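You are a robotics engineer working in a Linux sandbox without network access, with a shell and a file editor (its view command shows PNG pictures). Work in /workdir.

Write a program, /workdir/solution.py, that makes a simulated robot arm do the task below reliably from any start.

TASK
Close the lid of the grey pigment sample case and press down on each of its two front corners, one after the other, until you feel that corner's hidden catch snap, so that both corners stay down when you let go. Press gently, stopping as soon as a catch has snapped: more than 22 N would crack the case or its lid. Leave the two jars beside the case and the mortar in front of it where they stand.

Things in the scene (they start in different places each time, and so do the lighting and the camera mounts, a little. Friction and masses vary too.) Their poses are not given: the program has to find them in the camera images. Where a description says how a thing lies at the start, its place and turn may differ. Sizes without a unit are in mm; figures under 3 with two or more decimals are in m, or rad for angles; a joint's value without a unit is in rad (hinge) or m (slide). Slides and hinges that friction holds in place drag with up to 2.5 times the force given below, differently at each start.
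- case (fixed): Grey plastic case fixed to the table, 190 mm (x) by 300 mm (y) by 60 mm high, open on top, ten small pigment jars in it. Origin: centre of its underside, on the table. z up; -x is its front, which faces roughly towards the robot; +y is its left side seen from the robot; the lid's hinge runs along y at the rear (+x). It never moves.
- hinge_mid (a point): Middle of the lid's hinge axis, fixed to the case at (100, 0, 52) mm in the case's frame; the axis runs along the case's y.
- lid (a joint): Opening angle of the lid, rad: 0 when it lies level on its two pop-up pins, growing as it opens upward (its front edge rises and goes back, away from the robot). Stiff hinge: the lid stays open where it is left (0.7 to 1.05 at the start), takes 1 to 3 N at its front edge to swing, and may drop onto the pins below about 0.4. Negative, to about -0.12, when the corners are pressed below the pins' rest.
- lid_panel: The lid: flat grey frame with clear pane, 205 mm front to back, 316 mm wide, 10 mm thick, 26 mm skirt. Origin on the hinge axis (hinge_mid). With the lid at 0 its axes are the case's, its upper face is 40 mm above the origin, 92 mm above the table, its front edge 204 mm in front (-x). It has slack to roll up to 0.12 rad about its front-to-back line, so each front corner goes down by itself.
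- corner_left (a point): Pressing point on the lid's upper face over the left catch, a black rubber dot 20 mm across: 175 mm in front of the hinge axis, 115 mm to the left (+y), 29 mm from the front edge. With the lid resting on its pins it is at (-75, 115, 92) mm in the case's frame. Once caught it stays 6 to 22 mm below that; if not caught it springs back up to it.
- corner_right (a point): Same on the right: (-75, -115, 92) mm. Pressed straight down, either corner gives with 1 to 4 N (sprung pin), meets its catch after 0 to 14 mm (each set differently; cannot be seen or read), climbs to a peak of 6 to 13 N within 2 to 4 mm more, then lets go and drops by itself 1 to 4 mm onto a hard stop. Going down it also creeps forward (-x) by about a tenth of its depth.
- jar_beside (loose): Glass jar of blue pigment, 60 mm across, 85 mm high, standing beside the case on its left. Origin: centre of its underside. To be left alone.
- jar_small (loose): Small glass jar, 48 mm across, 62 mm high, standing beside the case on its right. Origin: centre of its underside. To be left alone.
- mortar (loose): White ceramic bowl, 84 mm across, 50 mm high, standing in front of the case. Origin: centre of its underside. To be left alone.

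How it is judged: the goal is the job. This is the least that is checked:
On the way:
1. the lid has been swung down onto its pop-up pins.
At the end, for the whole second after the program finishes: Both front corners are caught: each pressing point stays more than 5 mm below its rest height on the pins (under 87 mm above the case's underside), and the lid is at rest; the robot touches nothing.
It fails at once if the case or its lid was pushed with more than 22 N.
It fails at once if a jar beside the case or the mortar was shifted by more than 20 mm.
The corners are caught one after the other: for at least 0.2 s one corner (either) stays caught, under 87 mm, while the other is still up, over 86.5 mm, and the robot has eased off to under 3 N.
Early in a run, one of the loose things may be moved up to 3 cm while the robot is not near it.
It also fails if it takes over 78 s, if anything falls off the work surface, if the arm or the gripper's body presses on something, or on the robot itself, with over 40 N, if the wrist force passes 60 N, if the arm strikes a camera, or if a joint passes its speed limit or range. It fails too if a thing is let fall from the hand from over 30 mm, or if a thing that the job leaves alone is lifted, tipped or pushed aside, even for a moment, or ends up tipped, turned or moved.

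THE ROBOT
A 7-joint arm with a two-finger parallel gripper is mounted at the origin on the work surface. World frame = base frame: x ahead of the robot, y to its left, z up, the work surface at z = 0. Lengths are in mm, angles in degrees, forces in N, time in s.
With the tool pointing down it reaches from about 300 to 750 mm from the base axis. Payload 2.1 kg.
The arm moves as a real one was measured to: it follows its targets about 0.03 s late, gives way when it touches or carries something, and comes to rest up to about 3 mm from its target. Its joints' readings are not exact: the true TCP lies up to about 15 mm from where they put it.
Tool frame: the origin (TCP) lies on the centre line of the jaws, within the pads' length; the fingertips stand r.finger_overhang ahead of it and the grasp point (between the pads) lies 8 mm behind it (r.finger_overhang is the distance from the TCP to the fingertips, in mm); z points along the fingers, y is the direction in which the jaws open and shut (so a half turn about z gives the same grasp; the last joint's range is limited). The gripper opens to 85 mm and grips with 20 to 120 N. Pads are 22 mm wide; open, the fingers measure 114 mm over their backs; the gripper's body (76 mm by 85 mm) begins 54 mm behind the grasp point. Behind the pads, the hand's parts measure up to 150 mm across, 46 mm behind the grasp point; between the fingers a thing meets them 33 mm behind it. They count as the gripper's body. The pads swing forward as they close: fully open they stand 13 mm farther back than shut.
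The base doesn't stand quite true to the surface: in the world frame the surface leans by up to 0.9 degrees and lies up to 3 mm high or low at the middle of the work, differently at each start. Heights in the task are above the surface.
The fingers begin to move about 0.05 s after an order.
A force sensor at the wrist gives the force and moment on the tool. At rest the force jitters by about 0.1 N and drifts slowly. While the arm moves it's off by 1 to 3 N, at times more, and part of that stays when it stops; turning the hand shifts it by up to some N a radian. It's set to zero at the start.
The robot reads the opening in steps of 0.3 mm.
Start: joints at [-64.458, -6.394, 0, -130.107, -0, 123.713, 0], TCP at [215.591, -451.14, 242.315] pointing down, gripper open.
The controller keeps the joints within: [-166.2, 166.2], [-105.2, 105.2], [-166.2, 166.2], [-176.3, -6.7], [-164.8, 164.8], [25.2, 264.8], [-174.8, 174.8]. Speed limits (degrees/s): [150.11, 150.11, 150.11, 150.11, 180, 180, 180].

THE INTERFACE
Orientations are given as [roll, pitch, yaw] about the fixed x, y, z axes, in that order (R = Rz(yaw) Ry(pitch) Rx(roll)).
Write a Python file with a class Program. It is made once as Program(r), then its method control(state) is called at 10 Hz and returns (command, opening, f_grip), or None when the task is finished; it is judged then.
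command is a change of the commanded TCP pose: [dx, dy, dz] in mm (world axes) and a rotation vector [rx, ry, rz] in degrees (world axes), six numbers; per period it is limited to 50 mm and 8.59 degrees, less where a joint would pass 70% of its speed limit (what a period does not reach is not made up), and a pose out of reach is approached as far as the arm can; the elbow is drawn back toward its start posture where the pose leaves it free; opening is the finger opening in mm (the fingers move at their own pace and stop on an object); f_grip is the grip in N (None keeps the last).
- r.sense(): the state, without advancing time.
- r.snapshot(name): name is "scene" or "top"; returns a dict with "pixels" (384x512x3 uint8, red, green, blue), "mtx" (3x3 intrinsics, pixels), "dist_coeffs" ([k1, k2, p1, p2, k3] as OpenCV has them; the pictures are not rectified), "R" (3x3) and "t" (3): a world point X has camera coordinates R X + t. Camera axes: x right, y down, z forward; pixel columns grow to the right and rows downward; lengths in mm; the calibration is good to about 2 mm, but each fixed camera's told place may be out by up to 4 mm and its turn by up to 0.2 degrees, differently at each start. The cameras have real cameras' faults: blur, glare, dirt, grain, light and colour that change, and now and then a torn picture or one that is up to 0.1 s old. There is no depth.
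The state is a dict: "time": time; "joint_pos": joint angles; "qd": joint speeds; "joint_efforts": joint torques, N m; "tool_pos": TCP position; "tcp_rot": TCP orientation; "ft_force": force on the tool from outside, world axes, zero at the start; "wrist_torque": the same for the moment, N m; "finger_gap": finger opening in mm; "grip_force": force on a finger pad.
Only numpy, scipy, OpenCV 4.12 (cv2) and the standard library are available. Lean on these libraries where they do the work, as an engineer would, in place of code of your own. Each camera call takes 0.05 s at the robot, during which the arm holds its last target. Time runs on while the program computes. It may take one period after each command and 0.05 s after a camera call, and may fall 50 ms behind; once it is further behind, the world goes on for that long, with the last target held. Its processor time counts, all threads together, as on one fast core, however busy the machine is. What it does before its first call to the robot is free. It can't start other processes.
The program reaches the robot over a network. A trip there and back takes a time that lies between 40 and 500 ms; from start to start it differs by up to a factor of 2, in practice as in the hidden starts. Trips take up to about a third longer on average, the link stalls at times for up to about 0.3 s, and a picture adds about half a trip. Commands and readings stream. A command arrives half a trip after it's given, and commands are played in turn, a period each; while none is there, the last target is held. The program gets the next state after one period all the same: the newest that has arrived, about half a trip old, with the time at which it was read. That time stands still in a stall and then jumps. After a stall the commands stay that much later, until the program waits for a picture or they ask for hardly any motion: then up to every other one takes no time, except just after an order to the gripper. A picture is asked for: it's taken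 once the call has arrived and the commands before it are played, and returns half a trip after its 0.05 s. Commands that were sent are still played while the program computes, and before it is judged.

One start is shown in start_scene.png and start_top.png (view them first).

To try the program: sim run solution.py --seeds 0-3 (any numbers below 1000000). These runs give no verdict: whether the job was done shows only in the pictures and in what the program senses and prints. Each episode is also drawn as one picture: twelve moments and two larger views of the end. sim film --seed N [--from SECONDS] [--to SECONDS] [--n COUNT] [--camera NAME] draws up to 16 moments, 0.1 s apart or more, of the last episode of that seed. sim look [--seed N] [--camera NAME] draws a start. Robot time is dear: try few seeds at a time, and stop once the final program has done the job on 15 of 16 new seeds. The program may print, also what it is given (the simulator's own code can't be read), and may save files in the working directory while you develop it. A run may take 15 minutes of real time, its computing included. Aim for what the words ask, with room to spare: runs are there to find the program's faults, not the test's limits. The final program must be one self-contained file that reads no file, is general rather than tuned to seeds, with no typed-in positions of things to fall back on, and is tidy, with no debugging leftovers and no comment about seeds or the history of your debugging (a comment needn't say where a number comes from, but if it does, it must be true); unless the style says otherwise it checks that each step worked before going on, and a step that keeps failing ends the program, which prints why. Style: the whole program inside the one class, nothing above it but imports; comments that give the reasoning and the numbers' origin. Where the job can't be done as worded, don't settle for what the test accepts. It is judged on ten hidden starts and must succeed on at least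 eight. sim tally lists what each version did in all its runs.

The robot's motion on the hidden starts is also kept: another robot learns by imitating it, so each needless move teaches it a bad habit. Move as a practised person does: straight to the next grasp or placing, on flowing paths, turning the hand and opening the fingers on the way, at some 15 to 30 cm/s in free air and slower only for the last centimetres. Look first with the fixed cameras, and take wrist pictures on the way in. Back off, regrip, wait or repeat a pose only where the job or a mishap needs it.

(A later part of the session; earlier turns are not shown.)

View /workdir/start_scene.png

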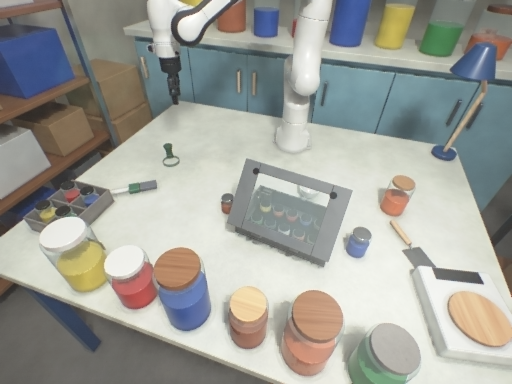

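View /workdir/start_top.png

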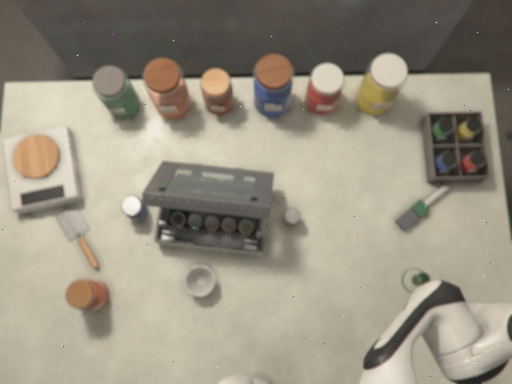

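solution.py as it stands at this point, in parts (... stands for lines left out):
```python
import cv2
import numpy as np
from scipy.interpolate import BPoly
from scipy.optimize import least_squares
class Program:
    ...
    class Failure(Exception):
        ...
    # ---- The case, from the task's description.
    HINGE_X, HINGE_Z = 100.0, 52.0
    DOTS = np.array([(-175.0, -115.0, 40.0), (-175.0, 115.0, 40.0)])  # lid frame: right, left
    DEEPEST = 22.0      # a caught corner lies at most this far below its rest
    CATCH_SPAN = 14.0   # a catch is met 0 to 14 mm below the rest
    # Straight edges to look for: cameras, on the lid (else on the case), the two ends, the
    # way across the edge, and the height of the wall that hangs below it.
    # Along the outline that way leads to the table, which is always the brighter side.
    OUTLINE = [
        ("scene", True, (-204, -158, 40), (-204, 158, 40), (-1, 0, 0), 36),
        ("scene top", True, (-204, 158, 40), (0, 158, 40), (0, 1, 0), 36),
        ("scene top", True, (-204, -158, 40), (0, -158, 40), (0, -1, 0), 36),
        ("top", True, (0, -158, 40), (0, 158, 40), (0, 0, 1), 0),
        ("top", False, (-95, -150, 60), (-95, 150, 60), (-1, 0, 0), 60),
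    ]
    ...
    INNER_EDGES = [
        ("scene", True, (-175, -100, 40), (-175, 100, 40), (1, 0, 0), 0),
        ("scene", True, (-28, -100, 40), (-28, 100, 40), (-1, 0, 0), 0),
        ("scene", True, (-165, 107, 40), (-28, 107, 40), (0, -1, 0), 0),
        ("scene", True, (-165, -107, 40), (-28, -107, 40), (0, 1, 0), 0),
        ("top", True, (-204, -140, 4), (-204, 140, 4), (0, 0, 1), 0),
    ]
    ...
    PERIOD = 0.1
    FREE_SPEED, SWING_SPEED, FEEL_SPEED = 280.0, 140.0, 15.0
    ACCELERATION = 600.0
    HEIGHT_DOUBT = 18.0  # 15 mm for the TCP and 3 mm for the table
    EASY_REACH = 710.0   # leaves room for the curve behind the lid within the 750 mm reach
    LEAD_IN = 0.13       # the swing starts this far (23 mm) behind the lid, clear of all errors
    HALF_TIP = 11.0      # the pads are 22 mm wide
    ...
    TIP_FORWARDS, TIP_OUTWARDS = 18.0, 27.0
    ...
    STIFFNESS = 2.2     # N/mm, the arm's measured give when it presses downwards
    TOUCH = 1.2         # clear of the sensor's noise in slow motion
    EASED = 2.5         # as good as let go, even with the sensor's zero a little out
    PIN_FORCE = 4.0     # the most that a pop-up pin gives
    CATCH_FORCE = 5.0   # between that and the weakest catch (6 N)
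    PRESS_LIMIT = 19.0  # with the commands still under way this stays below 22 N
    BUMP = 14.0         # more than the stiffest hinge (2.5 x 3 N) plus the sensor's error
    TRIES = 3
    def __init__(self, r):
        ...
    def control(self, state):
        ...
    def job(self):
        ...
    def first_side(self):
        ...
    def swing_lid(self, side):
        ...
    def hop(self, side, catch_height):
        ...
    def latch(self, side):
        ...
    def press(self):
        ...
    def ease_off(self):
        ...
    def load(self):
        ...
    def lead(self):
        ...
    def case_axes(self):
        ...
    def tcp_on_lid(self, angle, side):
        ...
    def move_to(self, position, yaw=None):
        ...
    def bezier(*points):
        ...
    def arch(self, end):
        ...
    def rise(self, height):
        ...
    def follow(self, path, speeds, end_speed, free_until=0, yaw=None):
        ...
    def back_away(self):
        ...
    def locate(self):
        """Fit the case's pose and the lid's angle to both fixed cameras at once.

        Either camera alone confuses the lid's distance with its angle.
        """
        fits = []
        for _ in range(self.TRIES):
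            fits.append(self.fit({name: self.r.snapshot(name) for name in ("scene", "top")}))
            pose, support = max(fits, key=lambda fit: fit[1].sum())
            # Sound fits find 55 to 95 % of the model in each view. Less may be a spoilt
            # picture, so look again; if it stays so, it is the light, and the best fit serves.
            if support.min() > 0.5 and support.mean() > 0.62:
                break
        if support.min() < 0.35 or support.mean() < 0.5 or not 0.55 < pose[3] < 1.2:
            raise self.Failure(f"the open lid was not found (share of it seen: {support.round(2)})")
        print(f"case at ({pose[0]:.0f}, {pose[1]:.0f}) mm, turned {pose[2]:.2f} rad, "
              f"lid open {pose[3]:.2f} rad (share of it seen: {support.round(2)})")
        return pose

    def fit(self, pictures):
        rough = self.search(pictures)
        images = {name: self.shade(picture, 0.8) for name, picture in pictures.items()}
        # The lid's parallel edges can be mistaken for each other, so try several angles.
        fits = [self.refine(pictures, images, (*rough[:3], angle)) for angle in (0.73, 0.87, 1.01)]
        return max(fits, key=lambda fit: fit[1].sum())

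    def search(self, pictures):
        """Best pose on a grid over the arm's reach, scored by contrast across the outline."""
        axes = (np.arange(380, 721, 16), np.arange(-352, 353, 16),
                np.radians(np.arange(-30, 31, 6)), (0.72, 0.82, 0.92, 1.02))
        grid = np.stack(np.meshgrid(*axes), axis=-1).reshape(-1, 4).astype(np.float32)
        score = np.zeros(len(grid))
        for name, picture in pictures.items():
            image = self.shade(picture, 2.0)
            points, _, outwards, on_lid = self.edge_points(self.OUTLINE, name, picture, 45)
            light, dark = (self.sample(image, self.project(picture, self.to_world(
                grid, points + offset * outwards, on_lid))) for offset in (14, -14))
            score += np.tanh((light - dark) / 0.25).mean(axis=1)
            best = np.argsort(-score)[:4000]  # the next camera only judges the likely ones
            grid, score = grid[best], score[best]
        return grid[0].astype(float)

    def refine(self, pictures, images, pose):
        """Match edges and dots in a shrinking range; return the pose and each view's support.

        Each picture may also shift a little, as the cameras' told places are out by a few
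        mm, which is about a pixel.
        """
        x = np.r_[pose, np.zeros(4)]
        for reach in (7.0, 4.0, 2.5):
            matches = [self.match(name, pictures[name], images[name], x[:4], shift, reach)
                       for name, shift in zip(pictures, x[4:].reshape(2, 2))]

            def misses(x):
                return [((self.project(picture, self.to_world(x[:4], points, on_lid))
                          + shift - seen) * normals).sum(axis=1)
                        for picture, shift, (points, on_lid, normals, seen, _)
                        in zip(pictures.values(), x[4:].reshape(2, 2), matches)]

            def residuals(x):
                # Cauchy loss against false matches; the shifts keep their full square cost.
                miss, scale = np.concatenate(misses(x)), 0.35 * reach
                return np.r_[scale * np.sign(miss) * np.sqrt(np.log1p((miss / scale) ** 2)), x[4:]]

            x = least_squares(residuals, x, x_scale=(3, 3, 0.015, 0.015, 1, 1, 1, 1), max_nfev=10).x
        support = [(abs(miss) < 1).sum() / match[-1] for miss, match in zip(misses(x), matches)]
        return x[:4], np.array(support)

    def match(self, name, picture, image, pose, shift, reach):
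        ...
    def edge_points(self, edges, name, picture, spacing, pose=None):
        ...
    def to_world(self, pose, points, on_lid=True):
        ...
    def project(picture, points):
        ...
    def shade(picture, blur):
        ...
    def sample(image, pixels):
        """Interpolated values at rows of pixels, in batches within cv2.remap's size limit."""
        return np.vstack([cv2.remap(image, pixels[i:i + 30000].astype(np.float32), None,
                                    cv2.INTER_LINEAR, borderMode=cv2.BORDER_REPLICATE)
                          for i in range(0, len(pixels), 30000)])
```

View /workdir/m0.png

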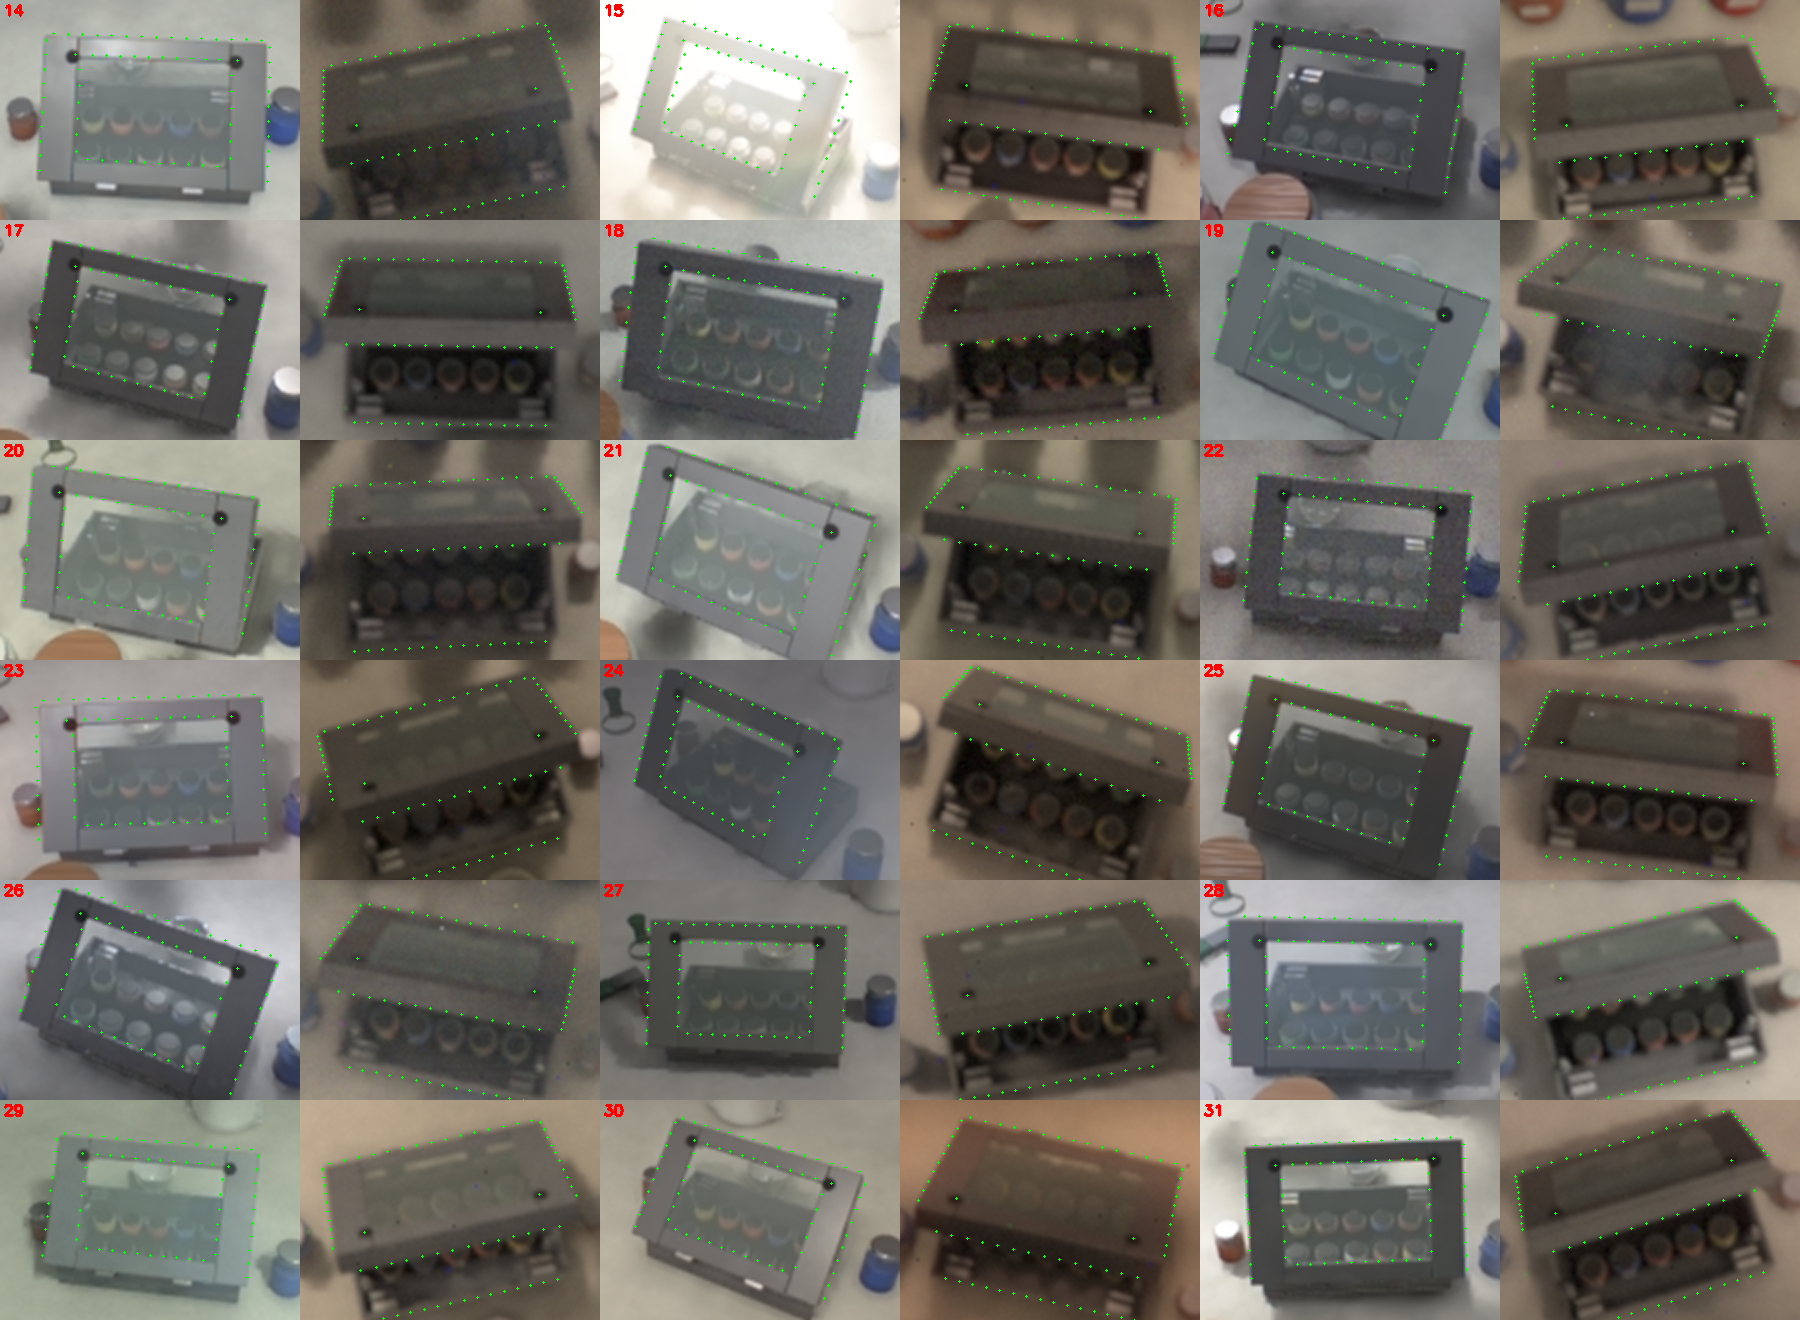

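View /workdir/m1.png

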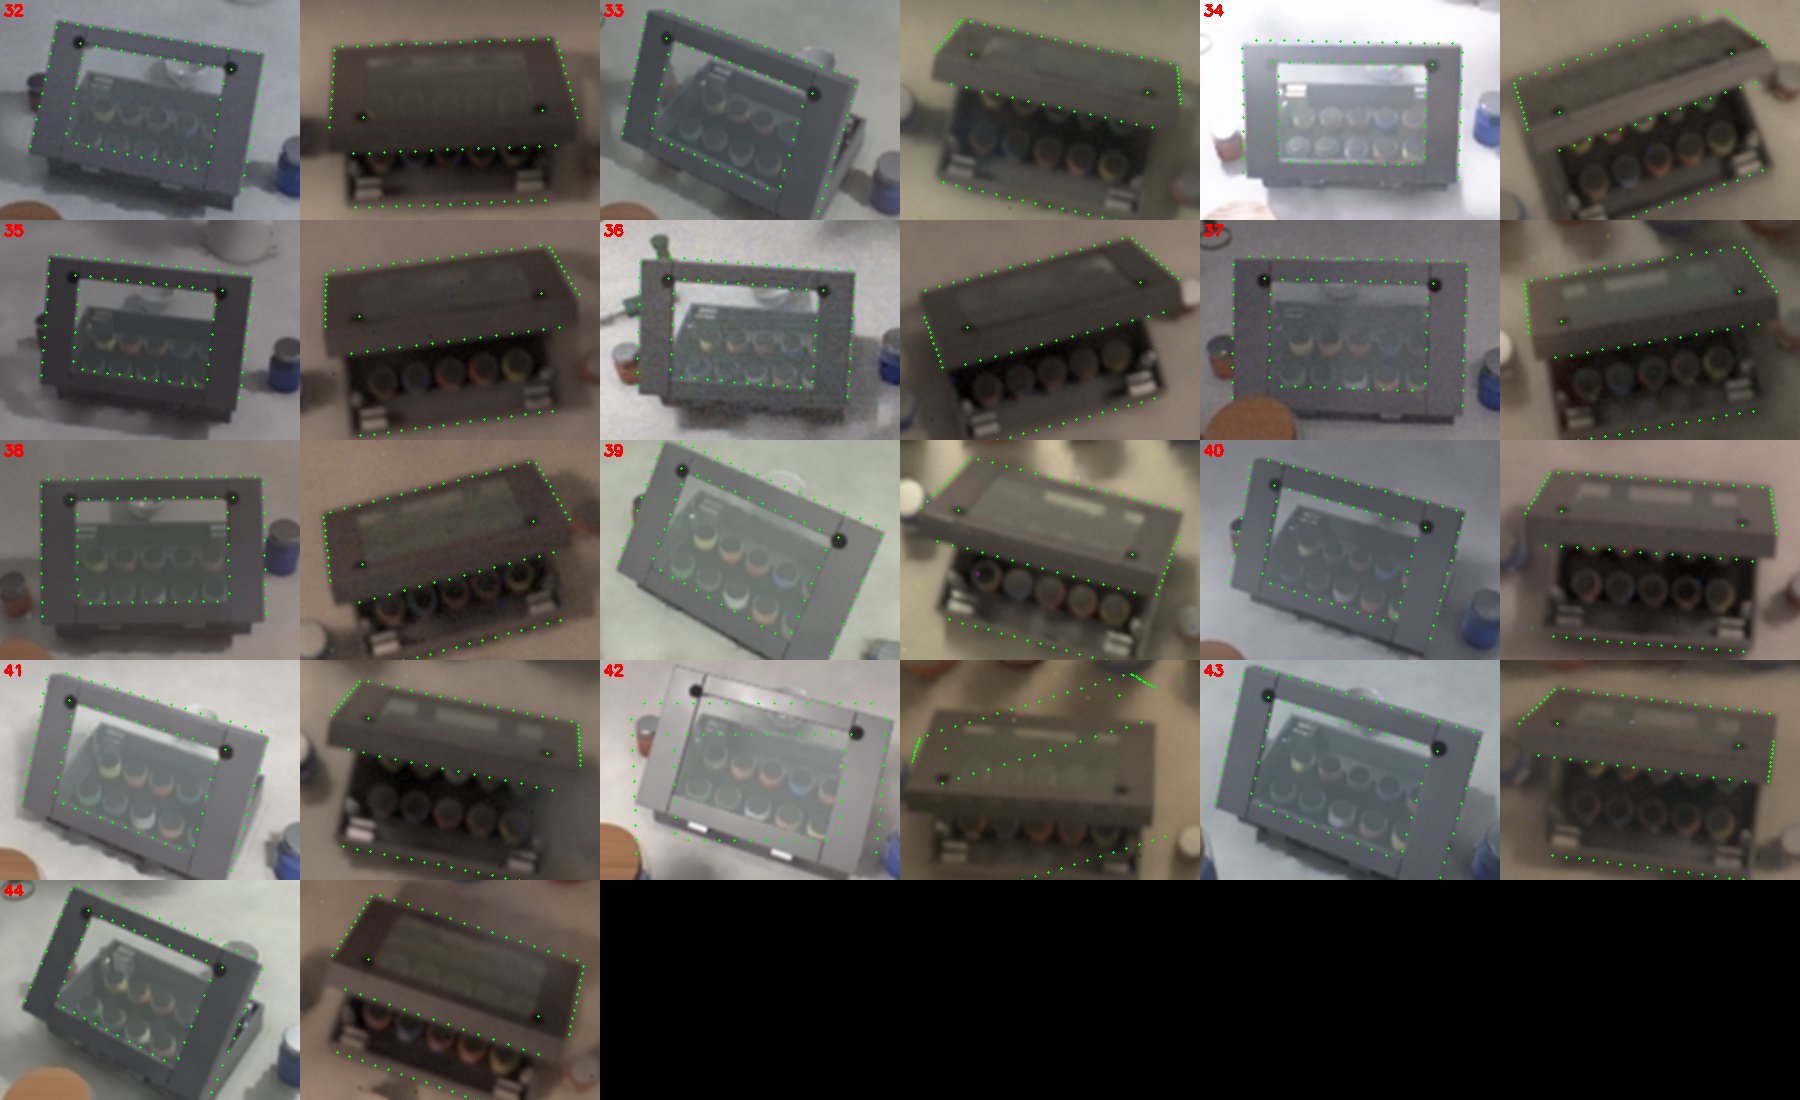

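```bash
cd /workdir; python3 - <<'E'
s=open('solution.py').read()
a=s.index('    def fit('); b=s.index('    def refine(')
s=s[:a]+'''    def fit(self, pictures):
        images = {name: self.shade(picture, 0.8) for name, picture in pictures.items()}
        # The lid's parallel edges can be mistaken for each other, so start from several angles.
        fits = [self.refine(pictures, images, rough) for rough in self.search(pictures)]
        return max(fits, key=lambda fit: fit[1].sum())

    def search(self, pictures):
        """For each of a few lid angles, the best pose on a grid over the arm's reach.

        A dark lid shows by its outline; one that mirrors a lamp shows by its black dots.
        """
        axes = (np.arange(380, 701, 16), np.arange(-320, 321, 16), np.radians(np.arange(-24, 25, 6)))
        places = np.stack(np.meshgrid(*axes), axis=-1).reshape(-1, 3)
        grids = [np.c_[places, np.full(len(places), angle)].astype(np.float32)
                 for angle in (0.72, 0.82, 0.92, 1.02)]
        scores = np.zeros((len(grids), len(places)))
        for name, picture in pictures.items():
            image = self.shade(picture, 1.5)
            points, _, outwards, on_lid = self.edge_points(self.OUTLINE, name, picture, 45)
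            # Dark spots up to 11 pixels wide, spread over the grid's spacing.
            spots = cv2.morphologyEx(image, cv2.MORPH_BLACKHAT, np.ones((11, 11)))
            spots = cv2.dilate(spots, np.ones((7, 7)))
            for grid, score in zip(grids, scores):
                light, dark = (self.sample(image, self.project(picture, self.to_world(
                    grid, points + offset * outwards, on_lid))) for offset in (14, -14))
                dots = self.sample(spots, self.project(picture, self.to_world(grid, self.DOTS)))
                score += np.tanh((light - dark) / 0.25).mean(axis=1)
                score += 0.5 * np.tanh(dots.min(axis=1) / 0.25)
        return [grid[score.argmax()].astype(float) for grid, score in zip(grids, scores)]

'''+s[b:]
a=s.index('        """Interpolated values')
s=s[:a]+'''        """Interpolated values at rows of pixels."""
        return cv2.remap(image, pixels.astype(np.float32), None, cv2.INTER_LINEAR,
                         borderMode=cv2.BORDER_REPLICATE)
'''
open('solution.py','w').write(s)
E
cat > cmp2.py <<'E'
import glob,pickle,numpy as np,cv2,time,os
from multiprocessing import Pool
import solution
cv2.setNumThreads(1)
np.set_printoptions(suppress=True,linewidth=220,precision=2,floatmode='fixed')
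A=solution.Program.__new__(solution.Program)
def go(a):
    i,f=a; d=pickle.load(open(f,'rb')); p1,p2=dict(d['pics'][:2]),dict(d['pics'][2:])
    t=time.time();a,q=A.fit(p1);t=time.time()-t;a2,q2=A.fit(p2); R=np.array(A.search(p1))
    im={n:A.shade(p,.8) for n,p in p1.items()}; rg=np.random.default_rng(0)
    b,qb=max([A.refine(p1,im,a+rg.normal(size=4)*[10,6,.03,.06]) for _ in range(16)],key=lambda f:f[1].sum())
    return f'{i} {a} {q} {q2} rep {(a2-a)[[0,1,3]]} ref {(b-a)[[0,1,3]]} {qb} near {(np.hypot(*(R-a)[:,:2].T)<30).sum()} {t:.2f}'
with Pool(4) as p: print('\n'.join(p.map(go,list(enumerate(sorted(glob.glob('data/g_*')))))))
E
OMP_NUM_THREADS=1 python3 cmp2.py
```

```text
0 [548.60  -0.03  -0.26   0.75] [0.83 0.87] [0.83 0.90] rep [-0.01  0.15  0.00] ref [-0.64 -0.30  0.00] [0.86 0.88] near 4 0.67
1 [482.84 146.03   0.20   0.93] [0.92 0.93] [0.96 0.91] rep [-0.52  0.08  0.00] ref [-0.06 -0.02 -0.00] [0.91 0.93] near 4 0.52
2 [600.75  23.47  -0.04   0.87] [0.94 0.83] [0.94 0.80] rep [ 0.41  0.06 -0.00] ref [ 0.10  0.02 -0.00] [0.95 0.83] near 4 0.61
3 [509.92 122.66  -0.11   0.84] [0.92 0.68] [0.94 0.64] rep [-0.13  0.23  0.00] ref [-0.06 -0.04 -0.00] [0.92 0.68] near 4 0.82
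4 [565.06 130.07   0.01   0.97] [0.81 0.66] [0.79 0.68] rep [-0.43  0.27  0.00] ref [-0.04 -0.03 -0.00] [0.81 0.68] near 4 0.57
5 [481.02   8.23   0.05   0.92] [0.82 0.78] [0.80 0.78] rep [-0.02  0.07  0.00] ref [-0.00 -0.01  0.00] [0.79 0.79] near 4 0.52
6 [513.55  25.48  -0.07   0.85] [0.91 0.74] [0.91 0.75] rep [-0.28 -0.54  0.00] ref [ 0.07 -0.07  0.00] [0.95 0.73] near 4 0.80
7 [584.31 104.95  -0.15   0.72] [0.79 0.63] [0.81 0.57] rep [ 0.52  0.19 -0.01] ref [-0.26 -0.12  0.00] [0.81 0.64] near 3 0.62
8 [580.07  93.21   0.05   0.79] [0.95 0.88] [0.95 0.87] rep [0.16 0.43 0.00] ref [-0.15 -0.01 -0.00] [0.95 0.89] near 4 0.92
9 [457.37 233.06   0.17   0.75] [0.95 0.73] [0.95 0.75] rep [-0.07 -0.26  0.00] ref [-0.45 -0.08  0.00] [0.95 0.75] near 4 0.73
10 [ 558.42 -156.50   -0.22    1.03] [0.71 0.97] [0.74 0.96] rep [ 0.00 -0.07  0.00] ref [-0.16 -0.35 -0.00] [0.74 0.99] near 4 0.71
11 [ 484.28 -159.07    0.14    0.96] [0.88 0.78] [0.88 0.80] rep [ 0.15 -0.58 -0.00] ref [-0.00 -0.09  0.00] [0.87 0.80] near 4 0.65
12 [469.86 143.17  -0.19   0.96] [0.94 0.70] [0.89 0.73] rep [ 0.16  0.04 -0.00] ref [ 0.03  0.03 -0.00] [0.94 0.73] near 4 0.53
13 [520.75  41.61  -0.28   0.98] [0.85 0.93] [0.86 0.94] rep [ 0.35 -0.31  0.00] ref [ 0.18  0.17 -0.00] [0.87 0.93] near 4 0.59
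14 [556.90  70.68   0.19   0.77] [0.75 0.68] [0.75 0.68] rep [-0.60 -0.52  0.01] ref [ 0.06 -0.10 -0.00] [0.78 0.69] near 4 0.61
15 [480.55 -93.19  -0.16   0.87] [0.74 0.79] [0.75 0.79] rep [-0.17  0.15  0.00] ref [-0.42 -0.09  0.00] [0.78 0.79] near 4 0.68
16 [608.63 -67.98   0.05   0.78] [0.88 0.87] [0.88 0.90] rep [-0.00 -0.02 -0.00] ref [ 0.11  0.02 -0.00] [0.88 0.89] near 4 0.63
17 [531.48  15.96  -0.04   0.90] [0.93 0.80] [0.96 0.81] rep [ 1.12  0.18 -0.01] ref [ 0.49 -0.09 -0.00] [0.92 0.82] near 4 0.65
18 [615.48  59.26   0.03   0.93] [0.80 0.83] [0.81 0.85] rep [-0.46 -0.37 -0.00] ref [-0.07  0.01 -0.00] [0.81 0.83] near 4 0.64
19 [599.32 135.51  -0.22   0.93] [0.88 0.61] [0.86 0.63] rep [-0.02 -0.07  0.00] ref [ 0.07 -0.04  0.00] [0.89 0.61] near 4 0.63
20 [ 596.12 -102.70    0.05    1.01] [0.77 0.67] [0.79 0.67] rep [-1.06  0.11  0.01] ref [-0.50 -0.02  0.00] [0.77 0.68] near 4 0.77
21 [588.41  43.68  -0.18   0.96] [0.70 0.56] [0.71 0.57] rep [-0.16  0.19  0.00] ref [-0.24  0.17  0.00] [0.70 0.58] near 3 0.65
22 [462.03 120.41   0.18   0.79] [0.91 0.79] [0.96 0.79] rep [-0.85 -0.01  0.01] ref [-0.04 -0.04  0.00] [0.90 0.80] near 4 0.64
23 [583.06 -56.98   0.28   0.77] [0.73 0.64] [0.75 0.64] rep [ 0.42  0.36 -0.01] ref [ 0.28  0.20 -0.00] [0.78 0.64] near 4 0.77
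24 [465.42 -71.56  -0.29   1.06] [0.74 0.73] [0.74 0.73] rep [ 0.04  0.27 -0.00] ref [ 0.22  0.10 -0.00] [0.77 0.74] near 4 0.64
25 [596.70   4.33  -0.08   0.87] [0.96 0.85] [0.95 0.79] rep [-0.18  0.59  0.00] ref [ 0.08 -0.01  0.00] [0.96 0.85] near 4 0.61
26 [588.77  94.27  -0.16   0.84] [0.96 0.79] [0.98 0.78] rep [ 0.31 -0.20 -0.00] ref [ 0.25  0.16 -0.00] [0.96 0.79] near 4 0.66
27 [ 473.70 -152.78    0.17    0.85] [0.87 0.78] [0.86 0.78] rep [-0.05  0.10 -0.00] ref [-0.01 -0.06  0.00] [0.88 0.78] near 3 0.58
28 [ 588.88 -120.03    0.25    0.96] [0.89 0.87] [0.87 0.90] rep [ 0.07 -0.03 -0.00] ref [ 0.14 -0.04 -0.00] [0.90 0.87] near 4 0.60
29 [473.30 -25.46   0.14   0.75] [0.85 0.68] [0.84 0.68] rep [-0.76 -0.09  0.00] ref [-0.55 -0.18  0.00] [0.84 0.70] near 4 0.57
30 [449.85 102.04  -0.19   0.72] [0.85 0.76] [0.88 0.73] rep [ 0.25 -0.23 -0.00] ref [ 0.07  0.02 -0.00] [0.91 0.71] near 4 0.67
31 [510.49   8.49   0.29   0.94] [0.99 0.79] [0.99 0.79] rep [-0.32  0.32  0.00] ref [-0.51  0.38  0.00] [0.99 0.78] near 4 0.65
32 [541.75 -36.87   0.05   0.74] [0.88 0.81] [0.88 0.82] rep [-0.42 -0.06  0.00] ref [-0.27 -0.05  0.00] [0.89 0.82] near 4 0.58
33 [558.82 -18.37  -0.22   1.03] [0.78 0.77] [0.78 0.79] rep [ 0.81  0.95 -0.00] ref [-0.25  0.27  0.00] [0.75 0.84] near 4 0.60
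34 [548.62 -50.98   0.29   0.94] [0.77 0.67] [0.73 0.69] rep [ 0.27  0.25 -0.00] ref [ 0.27  0.05 -0.00] [0.78 0.69] near 4 0.58
35 [455.87 -63.31   0.10   0.97] [0.96 0.99] [0.96 0.98] rep [0.22 0.54 0.00] ref [-0.07  0.05  0.00] [0.96 1.00] near 4 0.59
36 [ 543.20 -176.95    0.25    0.94] [0.87 0.79] [0.89 0.79] rep [-0.72 -0.33  0.00] ref [ 0.11  0.14 -0.00] [0.86 0.79] near 4 0.82
37 [609.98 -41.97   0.22   0.91] [0.74 0.77] [0.81 0.73] rep [ 0.17 -0.09 -0.00] ref [-0.28 -0.07 -0.00] [0.78 0.75] near 4 0.68
38 [562.29   9.47   0.25   0.80] [0.96 0.79] [0.96 0.79] rep [ 0.37  0.17 -0.00] ref [ 0.34  0.06 -0.00] [0.96 0.80] near 4 0.77
39 [595.37 124.01  -0.26   0.88] [0.77 0.56] [0.81 0.59] rep [0.38 0.41 0.00] ref [-0.14  0.15  0.00] [0.77 0.56] near 4 0.95
40 [540.91  13.52  -0.10   1.00] [0.76 0.74] [0.75 0.74] rep [-0.26 -0.06 -0.00] ref [ 0.26  0.21 -0.00] [0.76 0.75] near 4 0.65
41 [570.63  29.42  -0.17   1.00] [0.88 0.74] [0.87 0.74] rep [ 0.12 -0.06 -0.00] ref [-0.01 -0.01  0.00] [0.88 0.74] near 4 0.83
42 [598.50  58.56  -0.08   0.73] [0.70 0.69] [0.71 0.65] rep [ 0.26 -0.17 -0.00] ref [-0.07 -0.13  0.00] [0.72 0.68] near 3 0.70
43 [612.27  87.11  -0.13   0.99] [0.80 0.71] [0.82 0.74] rep [-0.11  0.04 -0.00] ref [-0.20 -0.10 -0.00] [0.79 0.75] near 4 0.70
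44 [592.02 -45.58  -0.28   0.76] [0.88 0.93] [0.85 0.89] rep [-0.26 -0.44  0.00] ref [-0.30 -0.24  0.00] [0.88 0.95] near 4 0.64
```

```bash
cd /workdir; sed -i 's/Sound fits find 55 to 95 % of the model/Sound fits find 55 % or more of the model/; s/which is always the brighter side/which is as a rule the brighter side/' solution.py; sed -n '/- vision/,$p' solution.py; awk 'length>102' solution.py; sim run solution.py --seeds 115,300-307 | grep -vE "printed:|drawn"
```

```text
    # ------------------------------------------------------------------ vision

    def locate(self):
        """Fit the case's pose and the lid's angle to both fixed cameras at once.

        Either camera alone confuses the lid's distance with its angle.
        """
        fits = []
        for _ in range(self.TRIES):
            fits.append(self.fit({name: self.r.snapshot(name) for name in ("scene", "top")}))
            pose, support = max(fits, key=lambda fit: fit[1].sum())
            # Sound fits find 55 % or more of the model in each view. Less may be a spoilt
            # picture, so look again; if it stays so, it is the light, and the best fit serves.
            if support.min() > 0.5 and support.mean() > 0.62:
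                break
        if support.min() < 0.35 or support.mean() < 0.5 or not 0.55 < pose[3] < 1.2:
            raise self.Failure(f"the open lid was not found (share of it seen: {support.round(2)})")
        print(f"case at ({pose[0]:.0f}, {pose[1]:.0f}) mm, turned {pose[2]:.2f} rad, "
              f"lid open {pose[3]:.2f} rad (share of it seen: {support.round(2)})")
        return pose

    def fit(self, pictures):
        images = {name: self.shade(picture, 0.8) for name, picture in pictures.items()}
        # The lid's parallel edges can be mistaken for each other, so start from several angles.
        fits = [self.refine(pictures, images, rough) for rough in self.search(pictures)]
        return max(fits, key=lambda fit: fit[1].sum())

    def search(self, pictures):
        """For each of a few lid angles, the best pose on a grid over the arm's reach.

        A dark lid shows by its outline; one that mirrors a lamp shows by its black dots.
        """
        axes = (np.arange(380, 701, 16), np.arange(-320, 321, 16), np.radians(np.arange(-24, 25, 6)))
        places = np.stack(np.meshgrid(*axes), axis=-1).reshape(-1, 3)
        grids = [np.c_[places, np.full(len(places), angle)].astype(np.float32)
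                 for angle in (0.72, 0.82, 0.92, 1.02)]
        scores = np.zeros((len(grids), len(places)))
        for name, picture in pictures.items():
            image = self.shade(picture, 1.5)
            points, _, outwards, on_lid = self.edge_points(self.OUTLINE, name, picture, 45)
            # Dark spots up to 11 pixels wide, spread over the grid's spacing.
            spots = cv2.morphologyEx(image, cv2.MORPH_BLACKHAT, np.ones((11, 11)))
            spots = cv2.dilate(spots, np.ones((7, 7)))
            for grid, score in zip(grids, scores):
                light, dark = (self.sample(image, self.project(picture, self.to_world(
                    grid, points + offset * outwards, on_lid))) for offset in (14, -14))
                dots = self.sample(spots, self.project(picture, self.to_world(grid, self.DOTS)))
                score += np.tanh((light - dark) / 0.25).mean(axis=1)
                score += 0.5 * np.tanh(dots.min(axis=1) / 0.25)
        return [grid[score.argmax()].astype(float) for grid, score in zip(grids, scores)]

    def refine(self, pictures, images, pose):
        """Match edges and dots in a shrinking range; return the pose and each view's support.

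        Each picture may also shift a little, as the cameras' told places are out by a few
        mm, which is about a pixel.
        """
        x = np.r_[pose, np.zeros(4)]
        for reach in (7.0, 4.0, 2.5):
            matches = [self.match(name, pictures[name], images[name], x[:4], shift, reach)
                       for name, shift in zip(pictures, x[4:].reshape(2, 2))]

            def misses(x):
                return [((self.project(picture, self.to_world(x[:4], points, on_lid))
                          + shift - seen) * normals).sum(axis=1)
                        for picture, shift, (points, on_lid, normals, seen, _)
                        in zip(pictures.values(), x[4:].reshape(2, 2), matches)]

            def residuals(x):
                # Cauchy loss against false matches; the shifts keep their full square cost.
                miss, scale = np.concatenate(misses(x)), 0.35 * reach
                return np.r_[scale * np.sign(miss) * np.sqrt(np.log1p((miss / scale) ** 2)), x[4:]]

            x = least_squares(residuals, x, x_scale=(3, 3, 0.015, 0.015, 1, 1, 1, 1), max_nfev=10).x
        support = [(abs(miss) < 1).sum() / match[-1] for miss, match in zip(misses(x), matches)]
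        return x[:4], np.array(support)

    def match(self, name, picture, image, pose, shift, reach):
        """Find the model's edge points and dots within reach pixels of where pose puts them.

        Returns the found points, which of them are on the lid, the image directions in
        which they count, their pixels, and how many were sought.
        """
        outline, inner = (self.edge_points(edges, name, picture, 14, pose)
                          for edges in (self.OUTLINE, self.INNER_EDGES))
        points, tangents, ways, on_lid = map(np.concatenate, zip(outline, inner))
        here, onward, across = (self.project(picture, self.to_world(pose, p, on_lid)) + shift
                                for p in (points, points + tangents, points + ways))
        normals = (onward - here)[:, ::-1] * (1, -1)
        normals *= (np.sign((normals * (across - here)).sum(axis=1))
                    / np.linalg.norm(normals, axis=1))[:, None]
        offsets = np.arange(-reach, reach + 0.1, 0.25)
        lines = here[:, None] + offsets[:, None] * normals[:, None]
        rise = (self.sample(image, lines + 0.75 * normals[:, None])
                - self.sample(image, lines - 0.75 * normals[:, None]))
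        rise[len(outline[0]):] = abs(rise[len(outline[0]):])
        best = rise.argmax(axis=1)
        found = (rise.max(axis=1) > 0.02) & (best > 0) & (best < len(offsets) - 1)
        rows = [np.c_[points, on_lid, normals, lines[np.arange(len(best)), best]][found]]

        # A dot is a spot darker than a ring round it. It cannot be mistaken for anything
        # nearby, so it weighs as much as four edge points in each image direction.
        turn = np.arange(8) * np.pi / 4
        ring = np.vstack([np.zeros(3), 17 * np.c_[np.cos(turn), np.sin(turn), np.zeros(8)]])
        window = np.stack(np.meshgrid(offsets, offsets), axis=-1).reshape(-1, 1, 2)
        for dot in self.DOTS:
            pixels = self.project(picture, self.to_world(pose, dot + ring)) + shift + window
            shades = self.sample(image, pixels)
            frame = np.sort(shades[:, 1:], axis=1)[:, :3].mean(axis=1)  # leaves out the window
            contrast = 1 - shades[:, 0] / (frame + 1e-6)
            if contrast.max() > 0.12:  # glare can wash a dot out
                rows += 4 * [[(*dot, 1, *axis, *pixels[contrast.argmax(), 0]) for axis in np.eye(2)]]
        rows = np.vstack(rows)
        return rows[:, :3], rows[:, 3] > 0, rows[:, 4:6], rows[:, 6:], len(points) + 16

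    def edge_points(self, edges, name, picture, spacing, pose=None):
        """Points along a camera's edges, with tangents, ways across and on-lid flags."""
        rows = []
        for cameras, on_lid, *vectors, wall in edges:
            if name not in cameras:
                continue
            a, b, across = np.array(vectors, float)
            if pose is not None:
                # Where the camera sees the wall, the wall's lower rim makes the outline.
                edge, outside = self.to_world(pose, [a, a + across], on_lid)
                if (outside - edge) @ (-picture["R"].T @ picture["t"] - edge) > 0:
                    a[2] -= wall
                    b[2] -= wall
            length = np.linalg.norm(b - a)
            count = int(length / spacing)
            rows += [(*(a + (b - a) * (i + 0.5) / count), *(b - a) / length, *across, on_lid)
                     for i in range(count)]
        rows = np.array(rows)
        return rows[:, :3], rows[:, 3:6], rows[:, 6:9], rows[:, 9] > 0

    def to_world(self, pose, points, on_lid=True):
        """Lid or case points in the world, for one pose or an array of poses."""
        x, y, yaw, angle = (np.asarray(pose)[..., i, None] for i in range(4))
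        u, v, w = np.asarray(points, x.dtype).reshape(-1, 3).T
        c, s = np.cos(angle), np.sin(angle)
        u, w = (np.where(on_lid, self.HINGE_X + c * u + s * w, u),
                np.where(on_lid, self.HINGE_Z - s * u + c * w, w))
        c, s = np.cos(yaw), np.sin(yaw)
        return np.stack([x + c * u - s * v, y + s * u + c * v, w], axis=-1)

    @staticmethod
    def project(picture, points):
        """Pixels of world points. cv2.projectPoints also works out Jacobians, which is too
        slow for the search's millions of points; these lenses only distort radially."""
        rotation, origin, matrix = (picture[key].astype(points.dtype) for key in ("R", "t", "mtx"))
        k1, k2, _, _, k3 = map(float, picture["dist_coeffs"])
        local = points @ rotation.T + origin
        ray = local[..., :2] / local[..., 2:]
        r2 = ray[..., :1] ** 2 + ray[..., 1:] ** 2
        return ray * (1 + r2 * (k1 + r2 * (k2 + r2 * k3))) * np.diag(matrix)[:2] + matrix[:2, 2]

    @staticmethod
    def shade(picture, blur):
        """Brightness relative to the surroundings, which takes out the lighting."""
        grey = cv2.cvtColor(picture["pixels"], cv2.COLOR_RGB2GRAY).astype(np.float32)
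        return cv2.GaussianBlur(grey, (0, 0), blur) / (cv2.blur(grey, (61, 61)) + 8)

    @staticmethod
    def sample(image, pixels):
        """Interpolated values at rows of pixels."""
        return cv2.remap(image, pixels.astype(np.float32), None, cv2.INTER_LINEAR,
                         borderMode=cv2.BORDER_REPLICATE)
seed 115: ran (14.96 s, 0.28 s of it while the program computed)
  peaks (forces smoothed over 0.04 s; joint_speed as a share of its limit): {'wrist_N': 11.55, 'joint_speed': 0.22}
    case at (557, 71) mm, turned 0.19 rad, lid open 0.77 rad (share of it seen: [0.75 0.68])
    right corner snapped at 10.3 N and stays 6.0 mm below where its catch was met
    left corner snapped at 11.8 N and stays 6.9 mm below where its catch was met
    Lid closed, both corners caught.
seed 300: ran (14.65 s, 0.28 s of it while the program computed)
  peaks (forces smoothed over 0.04 s; joint_speed as a share of its limit): {'wrist_N': 16.21, 'joint_speed': 0.2}
    case at (457, -96) mm, turned -0.23 rad, lid open 0.77 rad (share of it seen: [0.88 0.81])
    right corner snapped at 12.5 N and stays 6.2 mm below where its catch was met
    left corner snapped at 16.1 N and stays 7.2 mm below where its catch was met
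    Lid closed, both corners caught.
seed 301: ran (15.72 s, 0.3 s of it while the program computed)
  peaks (forces smoothed over 0.04 s; joint_speed as a share of its limit): {'wrist_N': 13.12, 'joint_speed': 0.25}
    case at (590, -66) mm, turned -0.27 rad, lid open 0.92 rad (share of it seen: [0.71 0.69])
    right corner snapped at 10.8 N and stays 6.3 mm below where its catch was met
    left corner snapped at 12.9 N and stays 6.6 mm below where its catch was met
    Lid closed, both corners caught.
seed 302: ran (17.07 s, 0.25 s of it while the program computed)
  peaks (forces smoothed over 0.04 s; joint_speed as a share of its limit): {'wrist_N': 14.95, 'joint_speed': 0.29}
    case at (594, -1) mm, turned 0.03 rad, lid open 1.01 rad (share of it seen: [0.79 0.85])
    right corner snapped at 13.2 N and stays 6.0 mm below where its catch was met
    left corner snapped at 14.8 N and stays 7.0 mm below where its catch was met
    Lid closed, both corners caught.
seed 303: ran (15.72 s, 0.27 s of it while the program computed)
  peaks (forces smoothed over 0.04 s; joint_speed as a share of its limit): {'wrist_N': 14.52, 'joint_speed': 0.3}
    case at (618, -63) mm, turned -0.14 rad, lid open 0.94 rad (share of it seen: [0.75 0.68])
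    right corner snapped at 13.4 N and stays 5.8 mm below where its catch was met
    left corner snapped at 14.4 N and stays 6.6 mm below where its catch was met
    Lid closed, both corners caught.
seed 304: ran (15.06 s, 0.26 s of it while the program computed)
  peaks (forces smoothed over 0.04 s; joint_speed as a share of its limit): {'wrist_N': 9.76, 'joint_speed': 0.25}
    case at (589, -42) mm, turned -0.07 rad, lid open 0.87 rad (share of it seen: [0.69 0.74])
    right corner snapped at 9.7 N and stays 5.9 mm below where its catch was met
    left corner snapped at 9.6 N and stays 6.8 mm below where its catch was met
    Lid closed, both corners caught.
seed 305: ran (14.63 s, 0.39 s of it while the program computed)
  peaks (forces smoothed over 0.04 s; joint_speed as a share of its limit): {'wrist_N': 15.26, 'joint_speed': 0.2}
    case at (470, 95) mm, turned 0.03 rad, lid open 0.81 rad (share of it seen: [0.89 0.9 ])
    right corner snapped at 12.2 N and stays 6.1 mm below where its catch was met
    left corner snapped at 15.4 N and stays 6.6 mm below where its catch was met
    Lid closed, both corners caught.
seed 306: ran (14.94 s, 0.27 s of it while the program computed)
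  peaks (forces smoothed over 0.04 s; joint_speed as a share of its limit): {'wrist_N': 14.58, 'joint_speed': 0.21}
    case at (470, 29) mm, turned -0.21 rad, lid open 0.89 rad (share of it seen: [0.9  0.91])
    right corner snapped at 11.7 N and stays 6.0 mm below where its catch was met
    left corner snapped at 14.1 N and stays 6.7 mm below where its catch was met
    Lid closed, both corners caught.
seed 307: ran (15.55 s, 0.24 s of it while the program computed)
  peaks (forces smoothed over 0.04 s; joint_speed as a share of its limit): {'wrist_N': 11.32, 'joint_speed': 0.27}
    case at (608, 96) mm, turned 0.25 rad, lid open 0.75 rad (share of it seen: [0.85 0.94])
    right corner snapped at 10.0 N and stays 5.5 mm below where its catch was met
    left corner snapped at 11.1 N and stays 7.4 mm below where its catch was met
    Lid closed, both corners caught.
9 run
```

```bash
cd /workdir; sim run solution.py --seeds 308-315 | grep -vE "printed:"; sim tally | tail -25
```

```text
seed 308: ran (15.22 s, 0.33 s of it while the program computed)
  peaks (forces smoothed over 0.04 s; joint_speed as a share of its limit): {'wrist_N': 13.2, 'joint_speed': 0.22}
    case at (490, -90) mm, turned -0.00 rad, lid open 1.03 rad (share of it seen: [0.82 0.75])
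    right corner snapped at 11.5 N and stays 6.4 mm below where its catch was met
    left corner snapped at 12.7 N and stays 6.5 mm below where its catch was met
    Lid closed, both corners caught.
seed 309: ran (15.47 s, 0.32 s of it while the program computed)
  peaks (forces smoothed over 0.04 s; joint_speed as a share of its limit): {'wrist_N': 17.52, 'joint_speed': 0.19}
    case at (482, -124) mm, turned 0.07 rad, lid open 0.73 rad (share of it seen: [0.9  0.69])
    right corner snapped at 13.8 N and stays 6.4 mm below where its catch was met
    left corner snapped at 17.6 N and stays 7.7 mm below where its catch was met
    Lid closed, both corners caught.
seed 310: ran (17.34 s, 0.3 s of it while the program computed)
  peaks (forces smoothed over 0.04 s; joint_speed as a share of its limit): {'wrist_N': 13.95, 'joint_speed': 0.22}
    case at (543, -4) mm, turned 0.08 rad, lid open 0.85 rad (share of it seen: [0.98 0.77])
    right corner snapped at 13.3 N and stays 6.2 mm below where its catch was met
    left corner snapped at 13.6 N and stays 6.9 mm below where its catch was met
    Lid closed, both corners caught.
seed 311: ran (15.45 s, 0.31 s of it while the program computed)
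  peaks (forces smoothed over 0.04 s; joint_speed as a share of its limit): {'wrist_N': 13.44, 'joint_speed': 0.22}
    case at (486, 201) mm, turned -0.14 rad, lid open 0.74 rad (share of it seen: [0.88 0.59])
    right corner snapped at 10.7 N and stays 5.5 mm below where its catch was met
    left corner snapped at 13.4 N and stays 7.0 mm below where its catch was met
    Lid closed, both corners caught.
seed 312: ran (14.37 s, 0.33 s of it while the program computed)
  peaks (forces smoothed over 0.04 s; joint_speed as a share of its limit): {'wrist_N': 11.3, 'joint_speed': 0.2}
    case at (495, 49) mm, turned -0.29 rad, lid open 0.91 rad (share of it seen: [0.82 0.68])
    right corner snapped at 10.8 N and stays 6.3 mm below where its catch was met
    left corner snapped at 11.0 N and stays 6.9 mm below where its catch was met
    Lid closed, both corners caught.
seed 313: ran (15.72 s, 0.25 s of it while the program computed)
  peaks (forces smoothed over 0.04 s; joint_speed as a share of its limit): {'wrist_N': 16.96, 'joint_speed': 0.21}
    case at (507, 97) mm, turned -0.06 rad, lid open 0.87 rad (share of it seen: [0.98 0.79])
    right corner snapped at 13.3 N and stays 5.9 mm below where its catch was met
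    left corner snapped at 16.7 N and stays 6.3 mm below where its catch was met
    Lid closed, both corners caught.
seed 314: ran (14.79 s, 0.28 s of it while the program computed)
  peaks (forces smoothed over 0.04 s; joint_speed as a share of its limit): {'wrist_N': 14.24, 'joint_speed': 0.22}
    case at (480, 120) mm, turned -0.29 rad, lid open 0.76 rad (share of it seen: [0.84 0.89])
    right corner snapped at 10.9 N and stays 5.7 mm below where its catch was met
    left corner snapped at 14.4 N and stays 6.4 mm below where its catch was met
    Lid closed, both corners caught.
seed 315: ran (16.51 s, 0.3 s of it while the program computed)
  peaks (forces smoothed over 0.04 s; joint_speed as a share of its limit): {'wrist_N': 17.5, 'joint_speed': 0.22}
    case at (482, 186) mm, turned 0.14 rad, lid open 0.94 rad (share of it seen: [0.95 0.8 ])
    right corner snapped at 12.8 N and stays 5.8 mm below where its catch was met
    left corner snapped at 16.9 N and stays 7.1 mm below where its catch was met
    Lid closed, both corners caught.
seed 308 drawn, picture: /workdir/pics/film_101_308.png
seed 309 drawn, picture: /workdir/pics/film_101_309.png
seed 310 drawn, picture: /workdir/pics/film_101_310.png
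seed 311 drawn, picture: /workdir/pics/film_101_311.png
seed 312 drawn, picture: /workdir/pics/film_101_312.png
seed 313 drawn, picture: /workdir/pics/film_101_313.png
seed 314 drawn, picture: /workdir/pics/film_101_314.png
seed 315 drawn, picture: /workdir/pics/film_101_315.png
8 run
versions 1-1: 2 runs
version 2, grab.py: 43 runs, on seeds 2-13,115,200-229; peak wrist force 0 N, highest fall 0 mm, largest shift of a thing to be left alone 0 mm
version 3, exp1.py: 2 runs, on seeds 0-1; peak wrist force 18 N, highest fall 0 mm, largest shift of a thing to be left alone 0 mm
version 4, dev.py: 4 runs, on seeds 0-3; peak wrist force 19 N, highest fall 0 mm, largest shift of a thing to be left alone 0 mm
version 5, xa.py: 2 runs, on seeds 0,2; peak wrist force 19 N, highest fall 0 mm, largest shift of a thing to be left alone 0 mm
version 6, xb.py: 2 runs, on seeds 0,2; peak wrist force 20 N, highest fall 0 mm, largest shift of a thing to be left alone 0 mm
version 7, xc.py: 2 runs, on seeds 0,2; peak wrist force 16 N, highest fall 0 mm, largest shift of a thing to be left alone 0 mm
version 8, dev.py: 6 runs, on seeds 0,2,4-7; peak wrist force 17 N, highest fall 0 mm, largest shift of a thing to be left alone 0 mm
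version 9, probe.py: 2 runs, on seeds 2,7; peak wrist force 18 N, highest fall 0 mm, largest shift of a thing to be left alone 0 mm
version 10, probe2.py: 2 runs, on seeds 0,2; peak wrist force 16 N, highest fall 0 mm, largest shift of a thing to be left alone 0 mm
version 11, fault.py: 1 runs, on seeds 6; peak wrist force 15 N, highest fall 0 mm, largest shift of a thing to be left alone 0 mm
version 12, solution.py: 16 runs, on seeds 100-115; peak wrist force 18 N, highest fall 0 mm, largest shift of a thing to be left alone 0 mm
version 13, solution.py as it stands: 17 runs, on seeds 115,300-315; peak wrist force 18 N, highest fall 0 mm, largest shift of a thing to be left alone 0 mm
```

View /workdir/pics/film_101_309.png

```bash
cd /workdir; mkdir -p dev; mv cal.py cmp*.py dev.py exp1.py fault.py grab.py jars.py mkexp.py mont.py offl.py probe*.py show.py sol_v1.py stat.py.txt tipv.py tq.py var.py vis*.py wrap.txt x?.py m?.png z.png poses.npy data dev/; rm -rf __pycache__; ls; grep -nE "open\(|pickle|seed" solution.py
```

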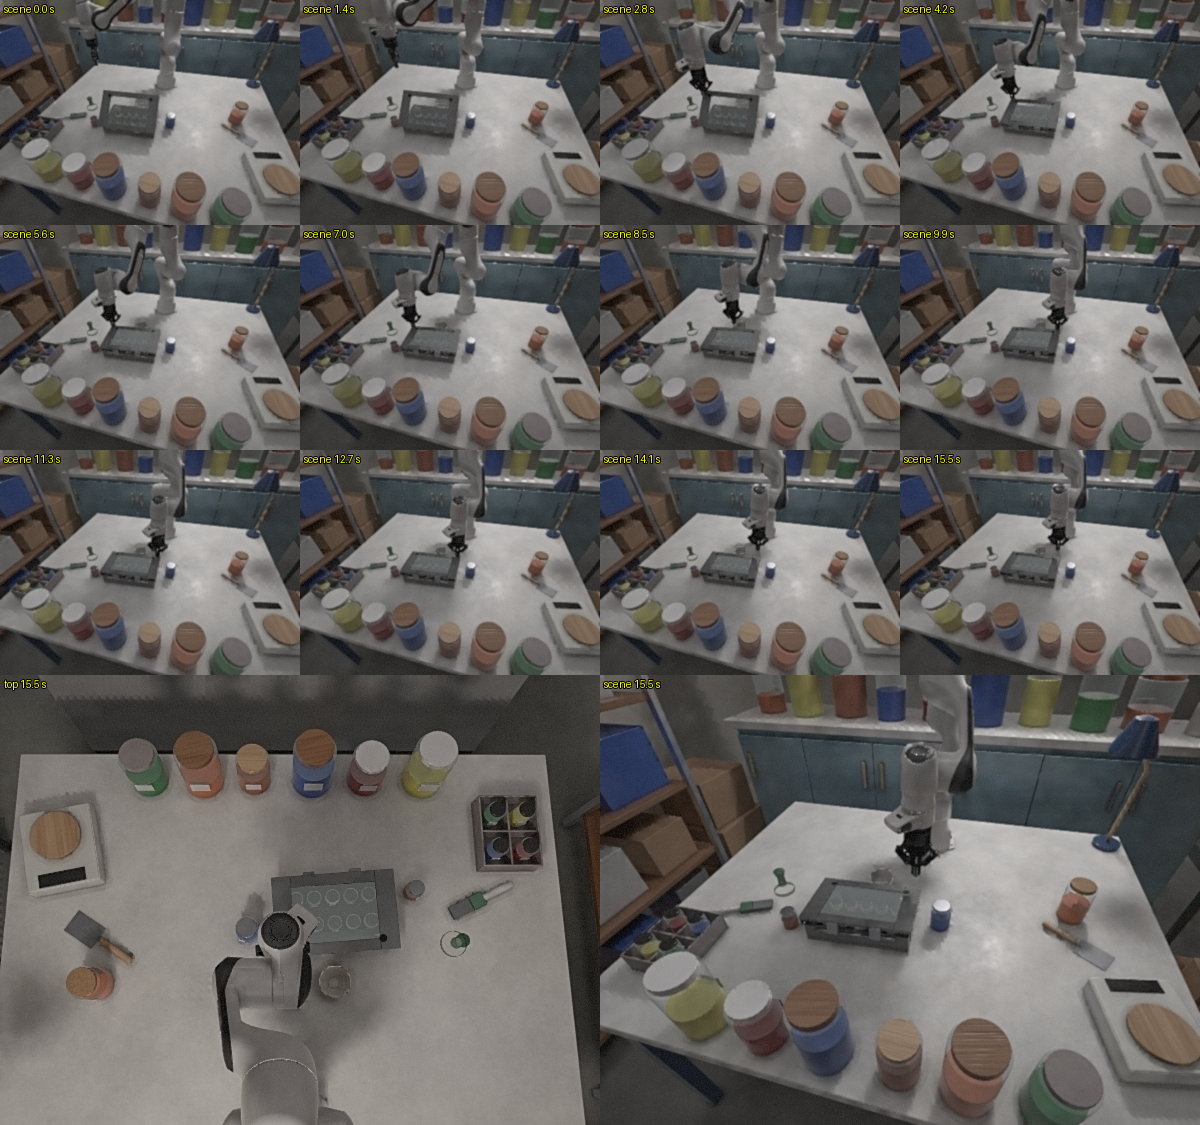

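```text
dev
pics
solution.py
start_scene.png
start_top.png
```

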